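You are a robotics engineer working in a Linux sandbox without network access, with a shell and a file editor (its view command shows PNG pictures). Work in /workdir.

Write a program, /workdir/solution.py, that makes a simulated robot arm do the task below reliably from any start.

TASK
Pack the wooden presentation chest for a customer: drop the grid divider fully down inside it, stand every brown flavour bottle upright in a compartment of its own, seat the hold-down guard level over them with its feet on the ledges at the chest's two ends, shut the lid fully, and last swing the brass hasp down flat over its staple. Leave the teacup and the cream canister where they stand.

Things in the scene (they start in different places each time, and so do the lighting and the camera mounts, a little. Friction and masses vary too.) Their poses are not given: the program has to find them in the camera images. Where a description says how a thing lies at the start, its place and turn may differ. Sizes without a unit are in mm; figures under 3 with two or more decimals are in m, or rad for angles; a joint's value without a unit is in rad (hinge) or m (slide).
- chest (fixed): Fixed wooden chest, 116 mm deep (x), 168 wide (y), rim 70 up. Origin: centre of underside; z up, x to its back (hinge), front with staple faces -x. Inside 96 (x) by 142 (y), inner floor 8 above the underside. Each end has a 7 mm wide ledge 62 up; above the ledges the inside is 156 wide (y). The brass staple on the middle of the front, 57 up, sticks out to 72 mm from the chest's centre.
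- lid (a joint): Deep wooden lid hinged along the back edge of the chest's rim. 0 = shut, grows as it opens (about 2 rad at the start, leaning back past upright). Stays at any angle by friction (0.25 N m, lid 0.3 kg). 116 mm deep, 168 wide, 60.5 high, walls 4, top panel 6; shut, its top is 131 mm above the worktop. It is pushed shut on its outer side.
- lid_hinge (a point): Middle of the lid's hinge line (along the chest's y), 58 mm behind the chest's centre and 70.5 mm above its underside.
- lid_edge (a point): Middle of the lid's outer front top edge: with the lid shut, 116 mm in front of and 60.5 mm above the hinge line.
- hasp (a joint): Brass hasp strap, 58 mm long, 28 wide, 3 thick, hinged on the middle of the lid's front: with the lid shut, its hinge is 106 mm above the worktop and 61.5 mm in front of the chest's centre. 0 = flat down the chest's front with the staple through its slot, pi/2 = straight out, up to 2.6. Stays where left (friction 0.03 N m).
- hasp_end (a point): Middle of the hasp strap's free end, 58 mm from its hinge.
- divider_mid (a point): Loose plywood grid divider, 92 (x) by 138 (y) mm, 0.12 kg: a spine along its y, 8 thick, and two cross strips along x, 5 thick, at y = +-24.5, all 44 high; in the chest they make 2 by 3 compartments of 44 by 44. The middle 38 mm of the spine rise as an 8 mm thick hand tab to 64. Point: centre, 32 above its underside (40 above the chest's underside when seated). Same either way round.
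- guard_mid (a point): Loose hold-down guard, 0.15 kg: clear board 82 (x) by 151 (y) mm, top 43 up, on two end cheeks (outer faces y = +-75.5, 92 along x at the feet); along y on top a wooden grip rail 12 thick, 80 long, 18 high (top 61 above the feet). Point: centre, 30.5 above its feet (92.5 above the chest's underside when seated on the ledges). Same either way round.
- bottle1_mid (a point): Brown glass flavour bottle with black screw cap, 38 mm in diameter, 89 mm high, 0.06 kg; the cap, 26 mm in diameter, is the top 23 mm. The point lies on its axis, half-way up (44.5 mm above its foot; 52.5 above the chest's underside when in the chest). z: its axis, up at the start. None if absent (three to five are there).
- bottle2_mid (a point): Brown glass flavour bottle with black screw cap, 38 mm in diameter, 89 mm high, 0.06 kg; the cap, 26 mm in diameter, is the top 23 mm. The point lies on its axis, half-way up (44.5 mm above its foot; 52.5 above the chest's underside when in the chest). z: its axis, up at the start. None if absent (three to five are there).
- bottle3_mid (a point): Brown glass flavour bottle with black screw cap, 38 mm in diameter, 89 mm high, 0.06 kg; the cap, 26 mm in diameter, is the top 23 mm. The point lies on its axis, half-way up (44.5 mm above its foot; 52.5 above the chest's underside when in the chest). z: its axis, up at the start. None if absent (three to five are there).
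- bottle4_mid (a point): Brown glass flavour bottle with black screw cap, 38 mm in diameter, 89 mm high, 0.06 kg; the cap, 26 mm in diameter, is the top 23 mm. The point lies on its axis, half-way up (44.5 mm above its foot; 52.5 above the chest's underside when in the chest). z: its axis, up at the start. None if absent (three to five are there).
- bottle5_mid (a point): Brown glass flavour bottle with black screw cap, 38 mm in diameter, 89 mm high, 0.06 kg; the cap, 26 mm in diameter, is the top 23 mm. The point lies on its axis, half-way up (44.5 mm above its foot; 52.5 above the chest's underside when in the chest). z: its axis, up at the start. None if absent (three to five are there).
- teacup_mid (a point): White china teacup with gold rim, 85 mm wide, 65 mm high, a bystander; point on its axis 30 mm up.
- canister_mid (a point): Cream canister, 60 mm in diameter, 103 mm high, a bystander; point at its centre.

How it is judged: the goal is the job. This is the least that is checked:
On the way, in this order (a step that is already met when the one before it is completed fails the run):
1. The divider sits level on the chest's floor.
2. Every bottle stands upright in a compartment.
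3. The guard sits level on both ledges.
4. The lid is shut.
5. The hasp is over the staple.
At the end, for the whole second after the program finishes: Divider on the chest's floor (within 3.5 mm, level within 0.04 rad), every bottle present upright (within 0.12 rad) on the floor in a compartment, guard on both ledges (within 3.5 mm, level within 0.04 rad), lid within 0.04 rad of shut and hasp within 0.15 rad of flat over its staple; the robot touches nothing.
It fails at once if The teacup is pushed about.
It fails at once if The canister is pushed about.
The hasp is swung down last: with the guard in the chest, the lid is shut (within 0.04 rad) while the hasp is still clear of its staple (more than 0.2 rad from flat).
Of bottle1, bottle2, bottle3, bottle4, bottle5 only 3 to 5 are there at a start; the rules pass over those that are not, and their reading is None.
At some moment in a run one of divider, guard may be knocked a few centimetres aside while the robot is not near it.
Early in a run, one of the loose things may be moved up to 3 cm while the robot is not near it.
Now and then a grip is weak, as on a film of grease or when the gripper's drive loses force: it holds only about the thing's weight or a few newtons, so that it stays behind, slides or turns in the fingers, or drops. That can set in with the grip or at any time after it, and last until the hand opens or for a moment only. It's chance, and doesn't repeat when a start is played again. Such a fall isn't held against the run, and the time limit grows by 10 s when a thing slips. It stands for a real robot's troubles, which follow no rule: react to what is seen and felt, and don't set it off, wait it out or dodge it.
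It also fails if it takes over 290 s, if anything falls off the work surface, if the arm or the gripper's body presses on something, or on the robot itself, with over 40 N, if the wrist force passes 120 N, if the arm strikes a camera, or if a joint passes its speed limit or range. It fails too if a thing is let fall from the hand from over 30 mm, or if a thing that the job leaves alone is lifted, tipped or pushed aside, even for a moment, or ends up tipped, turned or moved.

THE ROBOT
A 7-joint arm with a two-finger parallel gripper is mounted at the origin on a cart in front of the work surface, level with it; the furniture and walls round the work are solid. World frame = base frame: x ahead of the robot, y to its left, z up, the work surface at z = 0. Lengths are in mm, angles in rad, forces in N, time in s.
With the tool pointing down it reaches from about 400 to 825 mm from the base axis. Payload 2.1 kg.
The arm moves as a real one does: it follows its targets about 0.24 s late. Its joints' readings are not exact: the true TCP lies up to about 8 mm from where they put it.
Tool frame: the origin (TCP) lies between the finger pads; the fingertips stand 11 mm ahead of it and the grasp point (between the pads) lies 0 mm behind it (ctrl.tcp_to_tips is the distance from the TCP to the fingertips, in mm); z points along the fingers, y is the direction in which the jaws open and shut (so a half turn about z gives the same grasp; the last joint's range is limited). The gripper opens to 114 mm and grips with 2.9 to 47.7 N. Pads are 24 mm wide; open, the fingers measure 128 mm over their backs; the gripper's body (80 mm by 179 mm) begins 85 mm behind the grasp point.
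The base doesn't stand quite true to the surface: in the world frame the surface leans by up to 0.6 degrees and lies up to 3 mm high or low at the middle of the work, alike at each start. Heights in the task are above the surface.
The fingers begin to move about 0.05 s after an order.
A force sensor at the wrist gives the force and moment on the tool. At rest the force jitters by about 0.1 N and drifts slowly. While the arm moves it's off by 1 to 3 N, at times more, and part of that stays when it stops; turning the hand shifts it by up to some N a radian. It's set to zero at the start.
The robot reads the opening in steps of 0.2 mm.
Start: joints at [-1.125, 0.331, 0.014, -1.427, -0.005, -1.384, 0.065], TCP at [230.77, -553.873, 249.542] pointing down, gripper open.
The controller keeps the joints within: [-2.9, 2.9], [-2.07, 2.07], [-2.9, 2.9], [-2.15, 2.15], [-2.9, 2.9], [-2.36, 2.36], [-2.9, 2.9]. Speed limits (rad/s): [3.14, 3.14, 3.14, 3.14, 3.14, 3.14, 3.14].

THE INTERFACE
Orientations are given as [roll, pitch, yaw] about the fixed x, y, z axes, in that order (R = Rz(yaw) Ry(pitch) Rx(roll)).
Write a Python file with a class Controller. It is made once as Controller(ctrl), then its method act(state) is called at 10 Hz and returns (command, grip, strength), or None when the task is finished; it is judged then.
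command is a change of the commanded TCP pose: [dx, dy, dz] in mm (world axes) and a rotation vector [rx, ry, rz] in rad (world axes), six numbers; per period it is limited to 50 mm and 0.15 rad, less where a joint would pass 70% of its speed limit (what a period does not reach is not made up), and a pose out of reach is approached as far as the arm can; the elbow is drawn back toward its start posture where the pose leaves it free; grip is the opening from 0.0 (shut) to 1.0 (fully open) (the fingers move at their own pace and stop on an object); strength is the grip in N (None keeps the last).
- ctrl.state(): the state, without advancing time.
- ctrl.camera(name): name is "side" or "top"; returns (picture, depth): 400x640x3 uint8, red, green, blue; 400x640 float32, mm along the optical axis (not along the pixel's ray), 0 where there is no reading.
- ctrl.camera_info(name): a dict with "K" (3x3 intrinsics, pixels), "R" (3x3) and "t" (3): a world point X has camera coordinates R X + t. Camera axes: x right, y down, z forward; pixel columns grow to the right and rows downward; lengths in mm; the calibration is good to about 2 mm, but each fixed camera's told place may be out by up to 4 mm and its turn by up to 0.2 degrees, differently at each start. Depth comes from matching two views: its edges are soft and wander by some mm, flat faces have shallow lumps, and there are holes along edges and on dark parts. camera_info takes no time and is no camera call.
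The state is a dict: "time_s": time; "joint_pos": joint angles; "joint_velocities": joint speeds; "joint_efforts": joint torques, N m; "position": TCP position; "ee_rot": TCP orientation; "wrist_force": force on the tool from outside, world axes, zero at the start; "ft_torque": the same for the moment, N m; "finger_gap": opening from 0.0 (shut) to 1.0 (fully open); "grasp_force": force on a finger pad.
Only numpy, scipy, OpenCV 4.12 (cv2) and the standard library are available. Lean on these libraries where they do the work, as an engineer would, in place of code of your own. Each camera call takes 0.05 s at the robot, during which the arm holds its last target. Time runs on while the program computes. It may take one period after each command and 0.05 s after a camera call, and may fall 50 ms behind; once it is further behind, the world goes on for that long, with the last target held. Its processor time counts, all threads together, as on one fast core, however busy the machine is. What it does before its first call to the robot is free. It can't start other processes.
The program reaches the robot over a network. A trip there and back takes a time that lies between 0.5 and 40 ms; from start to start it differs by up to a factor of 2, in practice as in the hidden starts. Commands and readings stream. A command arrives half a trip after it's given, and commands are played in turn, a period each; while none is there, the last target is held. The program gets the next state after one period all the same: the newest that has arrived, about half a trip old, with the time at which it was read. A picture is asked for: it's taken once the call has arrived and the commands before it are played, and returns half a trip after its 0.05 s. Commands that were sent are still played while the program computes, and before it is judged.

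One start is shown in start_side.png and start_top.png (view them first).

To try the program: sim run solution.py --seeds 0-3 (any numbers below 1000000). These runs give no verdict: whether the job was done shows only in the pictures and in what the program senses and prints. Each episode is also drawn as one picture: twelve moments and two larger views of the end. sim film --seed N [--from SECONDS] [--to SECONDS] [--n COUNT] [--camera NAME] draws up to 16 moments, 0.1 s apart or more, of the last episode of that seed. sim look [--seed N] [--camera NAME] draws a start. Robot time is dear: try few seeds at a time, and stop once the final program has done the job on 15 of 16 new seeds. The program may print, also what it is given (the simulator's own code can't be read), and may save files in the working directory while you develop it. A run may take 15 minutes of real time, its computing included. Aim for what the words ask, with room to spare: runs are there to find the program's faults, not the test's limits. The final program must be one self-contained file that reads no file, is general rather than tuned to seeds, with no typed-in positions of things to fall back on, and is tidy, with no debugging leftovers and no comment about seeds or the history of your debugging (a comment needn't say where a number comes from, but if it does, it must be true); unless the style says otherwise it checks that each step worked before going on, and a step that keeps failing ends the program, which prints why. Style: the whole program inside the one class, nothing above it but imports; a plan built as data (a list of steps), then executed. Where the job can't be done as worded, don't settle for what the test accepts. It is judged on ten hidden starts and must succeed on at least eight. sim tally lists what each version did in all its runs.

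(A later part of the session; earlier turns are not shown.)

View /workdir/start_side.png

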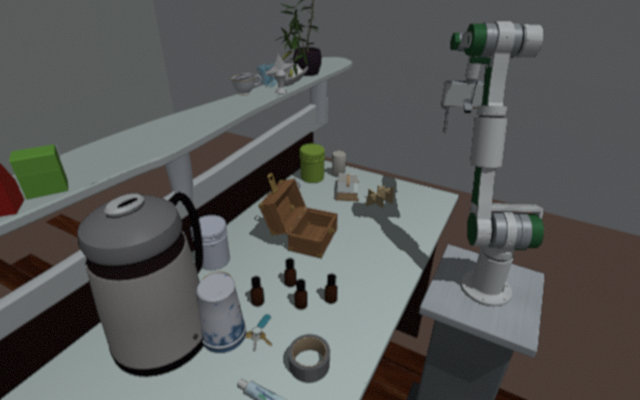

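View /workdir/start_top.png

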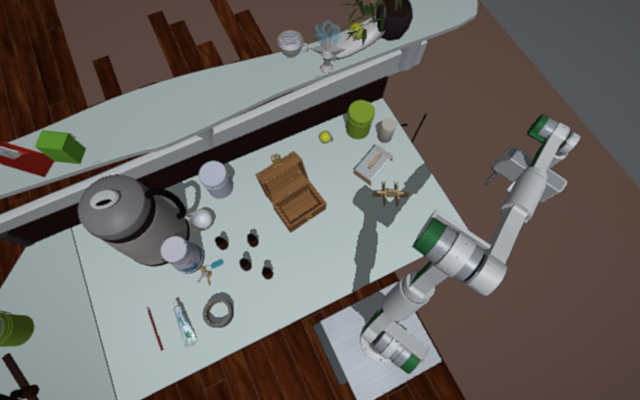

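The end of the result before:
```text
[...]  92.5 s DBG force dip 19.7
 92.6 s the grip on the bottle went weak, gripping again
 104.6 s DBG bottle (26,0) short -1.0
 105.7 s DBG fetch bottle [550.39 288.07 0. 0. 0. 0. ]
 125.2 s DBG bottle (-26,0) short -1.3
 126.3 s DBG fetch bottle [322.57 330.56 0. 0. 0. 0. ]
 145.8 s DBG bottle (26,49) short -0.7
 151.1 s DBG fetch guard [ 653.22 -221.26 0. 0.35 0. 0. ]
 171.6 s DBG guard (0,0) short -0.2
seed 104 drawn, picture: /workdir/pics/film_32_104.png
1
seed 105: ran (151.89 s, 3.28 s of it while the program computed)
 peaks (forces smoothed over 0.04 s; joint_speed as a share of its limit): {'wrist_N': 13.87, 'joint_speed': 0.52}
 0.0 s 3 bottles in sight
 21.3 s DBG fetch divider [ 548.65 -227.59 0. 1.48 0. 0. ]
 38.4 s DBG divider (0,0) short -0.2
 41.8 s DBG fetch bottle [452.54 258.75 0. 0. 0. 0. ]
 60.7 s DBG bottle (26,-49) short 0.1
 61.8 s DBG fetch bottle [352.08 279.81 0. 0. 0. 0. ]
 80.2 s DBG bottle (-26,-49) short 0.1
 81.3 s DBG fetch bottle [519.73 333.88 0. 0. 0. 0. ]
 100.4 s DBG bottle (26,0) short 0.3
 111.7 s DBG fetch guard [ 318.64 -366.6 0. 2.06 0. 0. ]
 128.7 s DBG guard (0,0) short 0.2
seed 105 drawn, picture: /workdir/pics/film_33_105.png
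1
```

```bash
cd /workdir && ls -t pics | head -20; sim tally; cat solution.py
```

View /workdir/pics/film_32_104.png

```text
film_33_105.png
film_32_104.png
film_31_103.png
film_30_100.png
film_28_101.png
film_29_102.png
film_26_10.png
film_25_4.png
film_27_5.png
film_24_8.png
film_23_11.png
film_22_5.png
part_0_3.png
film_20_0.png
film_21_3.png
film_19_3.png
film_18_3.png
film_17_3.png
film_16_3.png
a.png
versions 1-10: 21 runs
version 11, dev/r_5.py: 1 runs, on seeds 5; peak wrist force 10 N, highest fall 19 mm, largest shift of a thing to be left alone 0 mm
version 12, dev/r_11.py: 1 runs, on seeds 11; peak wrist force 16 N, highest fall 0 mm, largest shift of a thing to be left alone 0 mm
version 13, dev/r_8.py: 1 runs, on seeds 8; peak wrist force 16 N, highest fall 51 mm, largest shift of a thing to be left alone 0 mm
version 14, dev/r_5.py: 1 runs, on seeds 5; peak wrist force 10 N, highest fall 14 mm, largest shift of a thing to be left alone 0 mm
version 15, dev/r_4.py: 1 runs, on seeds 4; peak wrist force 1 N, highest fall 6 mm, largest shift of a thing to be left alone 0 mm
version 16, dev/r_10.py: 1 runs, on seeds 10; peak wrist force 10 N, highest fall 7 mm, largest shift of a thing to be left alone 0 mm
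version 17, dev/r_102.py: 1 runs, on seeds 102; peak wrist force 14 N, highest fall 0 mm, largest shift of a thing to be left alone 0 mm
version 18, dev/r_101.py: 1 runs, on seeds 101; peak wrist force 16 N, highest fall 0 mm, largest shift of a thing to be left alone 0 mm
version 19, dev/r_100.py: 1 runs, on seeds 100; peak wrist force 14 N, highest fall 0 mm, largest shift of a thing to be left alone 0 mm
version 20, dev/r_103.py: 1 runs, on seeds 103; peak wrist force 14 N, highest fall 0 mm, largest shift of a thing to be left alone 0 mm
version 21, dev/r_104.py: 1 runs, on seeds 104; peak wrist force 20 N, highest fall 0 mm, largest shift of a thing to be left alone 0 mm
version 22, dev/r_105.py: 1 runs, on seeds 105; peak wrist force 14 N, highest fall 0 mm, largest shift of a thing to be left alone 0 mm
The program as it stands hasn't run.
from itertools import product
from types import SimpleNamespace

import cv2
import numpy as np
from scipy.optimize import least_squares
from scipy.spatial.transform import Rotation


class Controller:
    """Packs the presentation chest: divider, bottles, guard, lid, hasp.

    Things are found by matching drawn models to the depth pictures. That is too coarse for
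    the 2 mm fits, so the chest is then located by touch, and each loose thing is centred
    under the hand by closing the jaws on it in two directions before it is carried.

    Lengths are in mm, in a frame whose z = 0 is the work surface. A hand pose is
    (x, y, z, yaw, lean about x, lean about y). Actions are generators that yield once a period.
    """

    class Fault(Exception):
        """A step did not work."""

    class WeakGrip(Exception):
        """The jaws have lost force."""

    # Shapes: boxes are (x0, x1, y0, y1, z0, z1), upright cylinders (radius, z0, z1).
    CHEST = [(-58, 58, -84, 84, 0, 8), (-58, -48, -84, 84, 0, 70), (48, 58, -84, 84, 0, 70),
             (-58, 58, 71, 84, 0, 62), (-58, 58, -84, -71, 0, 62),
             (-58, 58, 78, 84, 0, 70), (-58, 58, -84, -78, 0, 70)]
    LID = [(-116, 0, -84, 84, 54.5, 60.5), (-116, -112, -84, 84, 0, 60.5), (-4, 0, -84, 84, 0, 60.5),
           (-116, 0, 80, 84, 0, 60.5), (-116, 0, -84, -80, 0, 60.5)]
    HASP_SWEEP = [(-175, -116, -14, 14, 15, 65)]
    LID_HINGE = (58, 0, 70.5)
    COMPARTMENTS = [(x, y) for y in (-49, 0, 49) for x in (26, -26)]

    # centring: widths along its x and y where a thing is pinched, and the TCP's height for that;
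    # grip: width and height at which it is carried; top: its height; radius: of its footprint;
    # seat: height of its underside in the chest; mouth: highest and lowest edge it can catch on.
    DIVIDER = SimpleNamespace(
        name="divider", centring=(8, 38, 61), grip=(38, 56.5), top=64, radius=72, seat=8, mouth=(70, 62),
        shapes=[(-4, 4, -69, 69, 0, 44), (-46, 46, 22, 27, 0, 44), (-46, 46, -27, -22, 0, 44),
                (-4, 4, -19, 19, 44, 64)])
    GUARD = SimpleNamespace(
        name="guard", centring=(12, 80, 60), grip=(80, 55.5), top=61, radius=89, seat=62, mouth=(70, 70),
        shapes=[(-41, 41, -75.5, 75.5, 39, 43), (-45, 45, 70, 75.5, 0, 40), (-45, 45, -75.5, -70, 0, 40),
                (-6, 6, -40, 40, 43, 61)])
    BOTTLE = SimpleNamespace(
        name="bottle", centring=(38, 38, 32), grip=(26, 79), top=89, radius=19, seat=8, mouth=(72, 52),
        shapes=[(19, 0, 58), (16, 58, 66), (13, 66, 89)])

    PERIOD = 0.1
    FULL_OPENING = 114.0
    PAD_HALF_WIDTH = 12.0
    FINGER_THICKNESS = 7.0
    JAW_PLAY = 22.0
    WRIST_ROLL_RANGE = 2.55
    SHOULDER, WRIST_TO_TCP = (0, 0, 214), 329
    CARRY_HEIGHT = 27.0
    PINCH_FORCE, GRIP_FORCE, BUMP_FORCE = 12.0, 35.0, 16.0
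    DRIFT_PER_RADIAN = 9.0
    MOST_LEAN = 1.05

    MAP_CORNER = np.array([100.0, -700.0])
    MAP_SHAPE = (225, 350)
    MAP_CELL = 4.0
    MARGINS = (20, 16, 12, 8, 4, 0)
    GOOD_FIT, FAIR_FIT, LOOSE_FIT = 0.5, 0.56, 0.68

    def __init__(self, ctrl):
        cv2.setNumThreads(1)
        self.ctrl = ctrl
        self.tips = ctrl.tcp_to_tips
        self.surface = np.eye(4)
        self.cameras, self.views, self.remembered = {}, {}, None
        self.chest, self.lid_angle = None, None
        self.parts_in, self.filled, self.bottle_count = [], set(), 0
        self.terrain = {}
        self.state = self.hand = self.target = self.sent = None
        self.opening, self.strength, self.load = self.FULL_OPENING, self.PINCH_FORCE, None
        self.plan = [
            SimpleNamespace(name="find the chest", action=self.survey, tries=3),
            SimpleNamespace(name="locate the chest by touch", action=self.touch_chest, tries=3),
            SimpleNamespace(name="drop in the divider", action=lambda: self.fit_part(self.DIVIDER), tries=5),
            SimpleNamespace(name="stand the bottles in it", action=self.pack_bottles, tries=8),
            SimpleNamespace(name="seat the guard", action=lambda: self.fit_part(self.GUARD), tries=5),
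            SimpleNamespace(name="shut the lid", action=self.shut_lid, tries=3),
            SimpleNamespace(name="swing the hasp down", action=self.close_hasp, tries=3),
        ]
        self.script = self.execute()

    def act(self, state):
        self.state = state
        measured = np.eye(4)
        measured[:3, :3] = Rotation.from_euler("xyz", state["ee_rot"]).as_matrix()
        measured[:3, 3] = state["position"]
        if self.sent is None:
            self.sent = measured
        self.hand = np.linalg.inv(self.surface) @ measured
        try:
            next(self.script)
        except StopIteration:
            return None
        wanted = self.surface @ self.hand_frame(self.target)
        turn = Rotation.from_matrix(wanted[:3, :3] @ self.sent[:3, :3].T).as_rotvec()
        command = np.r_[wanted[:3, 3] - self.sent[:3, 3], turn]
        self.sent = wanted
        return command, self.opening / self.FULL_OPENING, self.strength

    def execute(self):
        """Run the plan; a step that keeps failing ends the program."""
        self.target = np.r_[self.hand[:3, 3], self.yaw_of(self.hand), 0, 0]
        for step in self.plan:
            for attempt in range(1, step.tries + 1):
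                try:
                    yield from step.action()
                    self.report(f"{step.name}: done")
                    break
                except self.Fault as fault:
                    self.report(f"{step.name}, try {attempt}: {fault}")
                    yield from self.back_off()
            else:
                self.report(f"giving up: could not {step.name}")
                return

    def report(self, text):
        print(f"{self.state['time_s']:6.1f} s  {text}")

    # ---------------------------------------------------------------- geometry

    @staticmethod
    def frame(position=(0, 0, 0), turn=(0, 0, 0)):
        """4x4 transform from a position and a rotation vector."""
        frame = np.eye(4)
        frame[:3, :3] = cv2.Rodrigues(np.array(turn, float))[0]
        frame[:3, 3] = position
        return frame

    @staticmethod
    def apply(frame, points):
        return np.asarray(points, float) @ frame[:3, :3].T + frame[:3, 3]

    @staticmethod
    def yaw_of(frame):
        return np.arctan2(frame[1, 0], frame[0, 0])

    @staticmethod
    def slant(frame):
        """How far a frame's z axis is from upright, and the direction in which it tips."""
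        return np.arccos(np.clip(frame[2, 2], -1, 1)), np.arctan2(frame[1, 2], frame[0, 2])

    @staticmethod
    def lean(angle, heading):
        """The last two numbers of a pose that leans by an angle towards a heading."""
        return angle * np.array([-np.sin(heading), np.cos(heading)])

    def flat(self, x, y, yaw, z=0.0):
        return self.frame((x, y, z), (0, 0, yaw))

    def leaning(self, pose):
        """Frame for (x, y, z, yaw, lean about x, lean about y)."""
        return self.frame(pose[:3], (pose[4], pose[5], 0)) @ self.frame(turn=(0, 0, pose[3]))

    def turned(self, pose, turn):
        """A pose turned on the spot by a rotation vector."""
        frame = self.frame(turn=turn) @ self.leaning(pose)
        lean = self.lean(*self.slant(frame))
        return np.r_[pose[:3], self.yaw_of(self.frame(turn=(*-lean, 0)) @ frame), lean]

    def hand_frame(self, pose):
        return self.leaning(pose) @ np.diag([1.0, -1, -1, 1])

    def over_chest(self, x, y, z, lean=0.0):
        """Hand pose in the chest's frame, jaws along the chest's length, leaning towards its back."""
        return np.r_[self.apply(self.chest, (x, y, z)), self.yaw_of(self.chest), lean * self.chest[:2, 1]]

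    def in_chest_frame(self, point):
        return self.apply(np.linalg.inv(self.chest), point)

    def lid_frame(self, chest, angle):
        return chest @ self.frame(self.LID_HINGE, (0, angle, 0))

    def chest_solids(self, chest, lid_angle):
        return [(self.CHEST, chest), (self.LID, self.lid_frame(chest, lid_angle))]

    def seated(self, part, place=(0, 0)):
        return part.shapes, self.chest @ self.frame((*place, part.seat))

    def known_solids(self, but_place=None):
        """The chest and all that has been packed."""
        return (self.chest_solids(self.chest, self.lid_angle) + [self.seated(part) for part in self.parts_in]
                + [self.seated(self.BOTTLE, place) for place in self.filled - {but_place}])

    def is_inside(self, point):
        return (np.abs(self.in_chest_frame(point)[:2]) < (48, 71)).all()

    @staticmethod
    def cast(origin, rays, solids, depth):
        """Shorten `depth` to where the rays (3 x n) first meet the solids, a list of (shapes, frame)."""
        for shapes, frame in solids:
            start = np.float32(frame[:3, :3].T @ (origin - frame[:3, 3]))
            way = np.float32(frame[:3, :3].T) @ rays
            inverse = 1 / np.where(way == 0, np.float32(1e-9), way)
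            for shape in shapes:
                if len(shape) == 6:
                    faces = np.float32(shape).reshape(3, 2) - start[:, None]
                    a, b = inverse * faces[:, :1], inverse * faces[:, 1:]
                    near, far = np.minimum(a, b).max(0), np.maximum(a, b).min(0)
                else:
                    a, b = inverse[2] * (shape[1] - start[2]), inverse[2] * (shape[2] - start[2])
                    square = way[0] ** 2 + way[1] ** 2 + 1e-12
                    middle = -(start[0] * way[0] + start[1] * way[1]) / square
                    miss = (start[0] * way[1] - start[1] * way[0]) ** 2 / square
                    half = np.sqrt(np.maximum(shape[0] ** 2 - miss, 0) / square)
                    near = np.maximum(np.minimum(a, b), middle - half)
                    far = np.minimum(np.maximum(a, b), middle + half)
                depth = np.where((near < far) & (near < depth), near, depth)
        return depth

    @staticmethod
    def skin(shapes, spacing=8):
        """Points all over the surface of some shapes."""
        points = []
        for shape in shapes:
            box = shape if len(shape) == 6 else (-shape[0], shape[0], -shape[0], shape[0], *shape[1:])
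            low, high = np.reshape(box, (3, 2)).T
            axes = [np.linspace(a, b, int((b - a) / spacing) + 2) for a, b in zip(low, high)]
            grid = np.stack(np.meshgrid(*axes), -1).reshape(-1, 3)
            grid = grid[((grid == low) | (grid == high)).any(1)]
            if len(shape) == 3:
                grid[:, :2] *= shape[0] / np.maximum(np.hypot(*grid[:, :2].T), shape[0])[:, None]
            points.append(grid)
        return np.concatenate(points)

    # ------------------------------------------------------------------ vision

    def level_camera(self, name, depth):
        """Place a camera relative to the work surface, as its own depth picture shows that surface."""
        info = self.ctrl.camera_info(name)
        told = np.eye(4)
        told[:3, :3], told[:3, 3] = info["R"].T, -info["R"].T @ info["t"]
        v, u = np.indices(depth.shape)
        rays = np.dstack([u, v, np.ones_like(u)]) @ np.linalg.inv(info["K"]).T
        middle = np.array([500.0, 0, 0])
        points = self.apply(told, (rays * depth[..., None])[::3, ::3].reshape(-1, 3)) - middle
        points = points[(np.abs(points) < (260, 450, 20)).all(1)]
        basis = np.c_[points[:, :2], np.ones(len(points))]
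        dx, dy, dz = least_squares(lambda c: basis @ c - points[:, 2], np.zeros(3), lambda c: basis,
                                   loss="cauchy", f_scale=2).x
        surface = self.frame(middle + (0, 0, dz), (dy, -dx, 0)) @ self.frame(-middle)
        self.cameras[name] = SimpleNamespace(K=info["K"], rays=np.float32(rays), tilt=(dy, -dx, 0),
                                             frame=np.linalg.inv(surface) @ told)

    def look(self, frames=4):
        """Take fresh pictures with both cameras, averaging several to fill holes in the depth."""
        for name in ("top", "side"):
            shots = [self.ctrl.camera(name) for _ in range(frames)]
            depths = np.array([depth for _, depth in shots])
            depth = depths.sum(0) / np.maximum((depths > 0).sum(0, dtype=np.float32), 1)
            if name not in self.cameras:
                self.level_camera(name, depth)
            camera = self.cameras[name]
            origin = np.float32(camera.frame[:3, 3])
            rays = cv2.transform(camera.rays, camera.frame[:3, :3])
            points = origin + rays * depth[..., None]
            arm = self.arm_mask(points, depth)
            picture = np.float32(shots[-1][0])
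            black = np.percentile(picture[::4, ::4], 0.5, axis=(0, 1))
            white = np.percentile(picture[::4, ::4][np.abs(points[::4, ::4, 2]) < 6], 60, axis=0)
            self.views[name] = SimpleNamespace(
                K=camera.K, frame=camera.frame, origin=origin, rays=rays, depth=depth, points=points, arm=arm,
                valid=(depth > 0) & ~arm & (points[..., 2] > -25),
                colour=(picture - np.float32(black)) / np.float32(white - black))
< truncated lines 308-871 >
...LL_OPENING))
        yield from self.move(self.at_height(170), speed=130)

    def rescue_grips(self, part, pose):
        """Ways to take hold of a thing as it lies: (hand pose, width, rank)."""
        frame = self.leaning(pose)
        tilt, heading = self.slant(frame)
        grips = []
        if tilt < 0.6:
            turns = [(yaw, part.grip[0]) for yaw in self.grip_yaws(part, pose)]
            if part is not self.BOTTLE:
                turns += [(yaw, part.centring[0]) for yaw in self.wrist_yaws(pose, pose[3] + np.array([-1.57, 1.57]))]
            handle = self.apply(frame, (0, 0, part.grip[1] + 3))
            grips = [(np.r_[handle, yaw, pose[4:]], width, 3) for yaw, width in turns]
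        if part is not self.BOTTLE or tilt < 0.25:
            return grips
        # A fallen bottle is stood up by gripping it with the hand leaning towards its cap and putting
        # it down with the hand leaning the other way. End to end is a grip for tight places.
        holds = [(self.apply(frame, (0, 0, along)) + (0, 0, up), heading, lean, width)
                 for (along, width), lean, up in product(((38, 38), (22, 38), (80, 26)), (0.8, 0.6, 0, -0.5), (2, 8))]
        middle = self.apply(frame, (0, 0, part.top / 2)) + (0, 0, 4)
        holds.append((middle, heading + np.pi / 2, tilt - np.pi / 2, part.top))
        for (site, yaw, lean, width), roll in product(holds, (0, 0.3, -0.3)):
            grip = self.turned(np.r_[site, yaw, self.lean(lean, heading)], roll * frame[:3, 2])
            stands = abs(tilt - lean) < self.MOST_LEAN - 0.03
            grips += [(np.r_[site, turn, grip[4:]], width, 2 * stands + (roll == 0))
                      for turn in self.wrist_yaws(site, (grip[3], grip[3] + np.pi))]
        return grips

    def rescue(self, part, pose):
        """Move a thing that is tilted, fallen or hemmed in to a free place on the surface."""
        self.report(f"moving the {part.name} to where it can be picked up squarely")
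        options = []
        for (grip, width, rank), play in product(self.rescue_grips(part, pose), (self.JAW_PLAY, 12)):
            if self.arm_can_lean(grip):
                room = self.clearance(grip, self.hand_points(width + play))
                merit = (min(room + play / 2, 10) if room >= 0 else room, rank, play, min(room, 8),
                         -abs(grip[3] - self.target[3]) // 0.5)
                options.append((merit, grip, width, play))
        merit, grip, width, play = max(options, key=lambda option: option[0], default=[(-np.inf,)] * 4)
        if merit[0] < -12:
            raise self.Fault(f"no room for the hand round the {part.name}")
        self.opening = width + play
        yield from self.reach_down(grip, self.apply(self.leaning(pose), self.skin(part.shapes))[:, 2].max(), 8)
        yield from self.take_hold(part, pose, width)
        yield from self.move(self.at_height(self.target[2] + 25), speed=50)
        yield from self.set_down()

    def fetch(self, part, pose):
        """Pick a thing up, centred; or, if that can't be done where it is, move it and return False."""
        self.map_terrain([(part.shapes, self.leaning(pose))])
        standing = abs(pose[2]) < 5 and np.hypot(*pose[4:]) < 0.12
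        centring = self.plan_centring(part, pose) if standing else None
        if centring:
            yield from self.pick(part, *centring)
        else:
            yield from self.rescue(part, pose)
            yield from self.stand_aside(-1 if self.target[1] > 0 else 1)
        return bool(centring)

    def lower(self, part, x, y):
        """Lower the load into the chest until it stops; returns how far above its seat that is."""
        hang = self.hang(self.target)
        seat, (rim, lip) = part.seat + hang, np.add(part.mouth, hang)
        yield from self.move(self.at_height(max(self.target[2], rim + 12)), speed=80)
        above = self.over_chest(x, y, self.target[2])
        above[:2] += above[:2] - (self.hand_frame(above) @ self.load.in_hand)[:2, 3]
        yield from self.move(above, speed=80)
        contact = yield from self.feel_down(rim + 5, 45, 6)
        if contact is None:
            yield from self.settle(0.6)
        for z, speed, force in ((lip - 6, 15, 3), (seat + 4, 35, 6), (seat - 10, 11, 3)):
            if contact is None:
                contact = yield from self.feel_down(z, speed, force, run_on=z > seat)
        return 0 if contact is None else contact[2] - seat

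    def insert(self, part, x, y):
        """Put the load on its seat in the chest, shifting it a little whenever it catches."""
        yield from self.carry(self.over_chest(x, y, 0))
        short = {}
        for place in ((x, y), (x + 2.5, y), (x - 2.5, y), (x, y + 3), (x, y - 3)):
            short[place] = yield from self.lower(part, *place)
            if short[place] < (part.mouth[1] - part.seat) / 2:
                break
        else:
            # A load that has slid down in the fingers stops early although it is on its seat.
            place = min(short, key=short.get)
            if short[place] > 18:
                yield from self.set_down()
                raise self.Fault(f"the {part.name} won't go in")
            yield from self.lower(part, *place)
        yield from self.pause(0.2)
        yield from self.release()

    def height_by_touch(self, expected):
        """How far above the expected height the fingertips meet something in the chest's middle."""
        above = self.over_chest(0, 0, expected + self.tips + 11)
        yield from self.move(self.at_height(max(self.target[2], above[2]), above), speed=120)
        yield from self.move(above, speed=120)
        yield from self.pause(0.2)
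        yield from self.set_jaws(0)
        yield from self.settle()
        contact = yield from self.feel_down(expected + self.tips - 10)
        return -np.inf if contact is None else contact[2] - self.tips - expected

    # ------------------------------------------------------------------- steps

    def survey(self):
        self.look(5)
        tilt = np.mean([camera.tilt for camera in self.cameras.values()], axis=0)
        self.surface = self.frame((500, 0, 0), tilt) @ self.frame((-500, 0, 0))
        seen = self.find_chest()
        self.chest, self.lid_angle = self.flat(*seen["top"][:3]), seen["top"][3]
        self.cameras["side"].frame[:2, 3] += (seen["top"] - seen["side"])[:2]
        self.look()
        self.bottle_count = len(self.find_bottles())
        self.report(f"{self.bottle_count} bottles in sight")
        self.map_terrain()
        # The first command starts from the controller's own target, not quite where the readings were.
        yield from self.move(self.at_height(self.target[2] + 10))
        yield from self.pause(1.0)
        self.sent = self.surface @ self.hand

    def touch_wall(self, start, direction):
        """Where, in the chest's frame, the hand stops when it creeps towards a wall."""
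        yield from self.move(self.over_chest(*start))
        yield from self.settle(2.5)
        contact = yield from self.feel(self.chest[:3, :3] @ direction * 32, 12, 2.5)
        if contact is None:
            raise self.Fault("no wall where the chest's should be")
        return self.in_chest_frame(contact)

    def touch_chest(self):
        """Touch the floor, the back wall twice and both ends; bring the cameras into line with the result."""
        self.opening = 0.0
        yield from self.travel(self.over_chest(0, 0, 110))
        floor = yield from self.height_by_touch(8)
        if abs(floor) > 10:
            raise self.Fault("no floor where the chest's should be")
        self.surface = self.surface @ self.frame((0, 0, floor))
        self.target[2] -= floor
        z, back, end = 52 + self.tips, 48 - self.PAD_HALF_WIDTH, 71 - self.FINGER_THICKNESS
        right = yield from self.touch_wall((10, -end + 13, z), (0, -1, 0))
        first = yield from self.touch_wall((back - 13, -48, z), (1, 0, 0))
        yield from self.move(self.over_chest(first[0] - 8, -48, z))
        second = yield from self.touch_wall((first[0] - 6, 48, z), (1, 0, 0))
        left = yield from self.touch_wall((10, right[1] + 2 * end - 7, z), (0, 1, 0))
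        yield from self.move(self.over_chest(0, 40, z))
        yaw = np.arctan2(first[0] - second[0], second[1] - first[1])
        centre = np.array([(first[0] + second[0]) / 2 - back, (left[1] + right[1]) / 2 - 10 * yaw])
        if abs(left[1] - right[1] - 2 * end) > 4 or abs(yaw) > 0.06:
            raise self.Fault("the walls aren't where the chest's should be")
        touched = self.chest @ self.flat(*centre, yaw)
        for camera in self.cameras.values():
            camera.frame[:2, 3] += (touched - self.chest)[:2, 3]
        self.chest = touched
        yield from self.move(self.over_chest(0, 0, 150))

    def search(self, find, name):
        """Look for a thing, getting out of the cameras' way if need be."""
        for side in (0, 1, -1):
            if side:
                yield from self.stand_aside(side)
            self.look()
            self.map_terrain()
            pose = find()
            if pose is not None:
                return pose
        raise self.Fault(f"can't see the {name}")

    def fit_part(self, part):
        """Put the divider or the guard in the chest, and check by touch that it is fully down."""
        for _ in range(3):
            pose = yield from self.search(lambda: self.find_part(part), part.name)
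            yield from self.travel(np.r_[pose[:2], pose[2] + 200, self.target[3], 0, 0])
            yield from self.settle(8)
            offset = self.in_chest_frame(pose[:3]) - (0, 0, part.seat)
            if np.hypot(*offset[:2]) < 6 and offset[2] < 7 and abs(np.sin(pose[3] - self.yaw_of(self.chest))) < 0.1:
                if (yield from self.is_seated(part)):
                    return
                yield from self.move(self.at_height(200))
            else:
                # It may have been knocked aside while the hand was on its way.
                self.look()
                again = self.find_part(part)
                pose = pose if again is None else again
            if (yield from self.fetch(part, pose)):
                yield from self.insert(part, 0, 0)
                if (yield from self.is_seated(part)):
                    return
                raise self.Fault(f"the {part.name} isn't on its seat")
        raise self.Fault(f"can't get a square grip on the {part.name}")

    def is_seated(self, part):
        proud = yield from self.height_by_touch(part.seat + part.top)
        if abs(proud) < 1.8:
            self.parts_in.append(part)
        yield from self.move(self.at_height(190))
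        return abs(proud) < 1.8

    def next_bottle(self):
        """The loose bottle nearest the chest; an empty pose if all are packed, None if one is out of sight."""
        self.filled -= self.missing_bottles()
        bottles = self.find_bottles()
        self.bottle_count = max(self.bottle_count, len(bottles) + len(self.filled))
        if len(self.filled) == self.bottle_count:
            return np.empty(0)
        return min(bottles, key=lambda pose: np.hypot(*(pose[:2] - self.chest[:2, 3])), default=None)

    def pack_bottles(self):
        """Pack bottles until the cameras see as many in the compartments as were counted."""
        for _ in range(2 * len(self.COMPARTMENTS)):
            if len(self.filled) >= self.bottle_count:
                yield from self.stand_aside(-1)
            pose = yield from self.search(self.next_bottle, "next bottle")
            if len(self.filled) == self.bottle_count:
                return
            if (yield from self.fetch(self.BOTTLE, pose)):
                place = next(place for place in self.COMPARTMENTS if place not in self.filled)
                yield from self.insert(self.BOTTLE, *place)
                self.filled.add(place)
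                yield from self.move(self.at_height(190))
                yield from self.settle(20)
        raise self.Fault("bottles keep being left over")

    def lid_point(self, angle, from_hinge):
        """A point on the lid's outer top, in the chest's frame."""
        return self.apply(self.lid_frame(np.eye(4), angle), (-from_hinge, 0, 60.5))

    def shut_lid(self):
        """Push the lid over with the open fingers, one each side of the hasp, then press it down."""
        self.opening = self.FULL_OPENING
        self.look()
        windows = self.windows(self.apply(self.chest, (50, 0, 100)), 170, [(self.CHEST, self.chest)])
        self.lid_angle = self.fit(lambda x: [(self.LID, self.lid_frame(self.chest, x[0]))],
                                  np.arange(0, 2.2, 0.1)[:, None], [0.03], windows).x[0]
        corner = np.array([self.PAD_HALF_WIDTH, 0, self.tips])
        start = self.lid_point(self.lid_angle, 116) + corner + (16, 0, -14 if self.lid_angle > 1.3 else 10)
        self.map_terrain()
        yield from self.travel(self.over_chest(*start), lowest=260)
        yield from self.move(self.over_chest(*start), speed=120)
        yield from self.settle(3)
        for angle in np.arange(self.lid_angle - 0.05, 0.1, -0.04):
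            x, _, z = self.lid_point(angle, np.interp(angle, (0.8, 1.6), (92, 102))) + corner
            goal = self.over_chest(x, 0, max(z, start[2]) if angle > 1 else z)
            self.target += (goal - self.target) * min(1, 6 / np.linalg.norm((goal - self.target)[:3]))
            yield from self.tick()
        yield from self.settle(3)
        contact = yield from self.feel_down(131 + self.tips - 10, 10, 8)
        if contact is None or contact[2] - self.tips > 131 + 1.8:
            raise self.Fault("the lid isn't down")
        self.lid_angle = 0.0
        yield from self.move(self.at_height(131 + self.tips + 7))

    def close_hasp(self):
        """Sweep the hasp forward off the lid, press it down, and push it flat on the chest's front."""
        nose = -self.PAD_HALF_WIDTH
        yield from self.move(self.over_chest(-25, 0, self.target[2]))
        yield from self.move(self.over_chest(-25, 0, 138 + self.tips))
        yield from self.set_jaws(0)
        yield from self.move(self.over_chest(nose - 85, 0, 139 + self.tips, lean=0.2), speed=60, turn_rate=0.2)
        yield from self.move(self.over_chest(nose - 85, 0, 82 + self.tips, lean=0.2), speed=45)
        yield from self.move(self.over_chest(nose - 72, 0, 76 + self.tips), speed=20, turn_rate=0.12)
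        yield from self.settle()
        contact = yield from self.feel(self.chest[:3, 0] * 22, 8, 6)
        gap = None if contact is None else nose - 63 - self.in_chest_frame(contact)[0]
        yield from self.move(self.over_chest(nose - 75, 0, 80 + self.tips, lean=0.05), speed=20)
        yield from self.move(self.over_chest(nose - 75, 0, 200, lean=0.05), speed=100)
        yield from self.settle(5)
        if gap is None or abs(gap) > 2.5:
            raise self.Fault("the hasp isn't flat")
```

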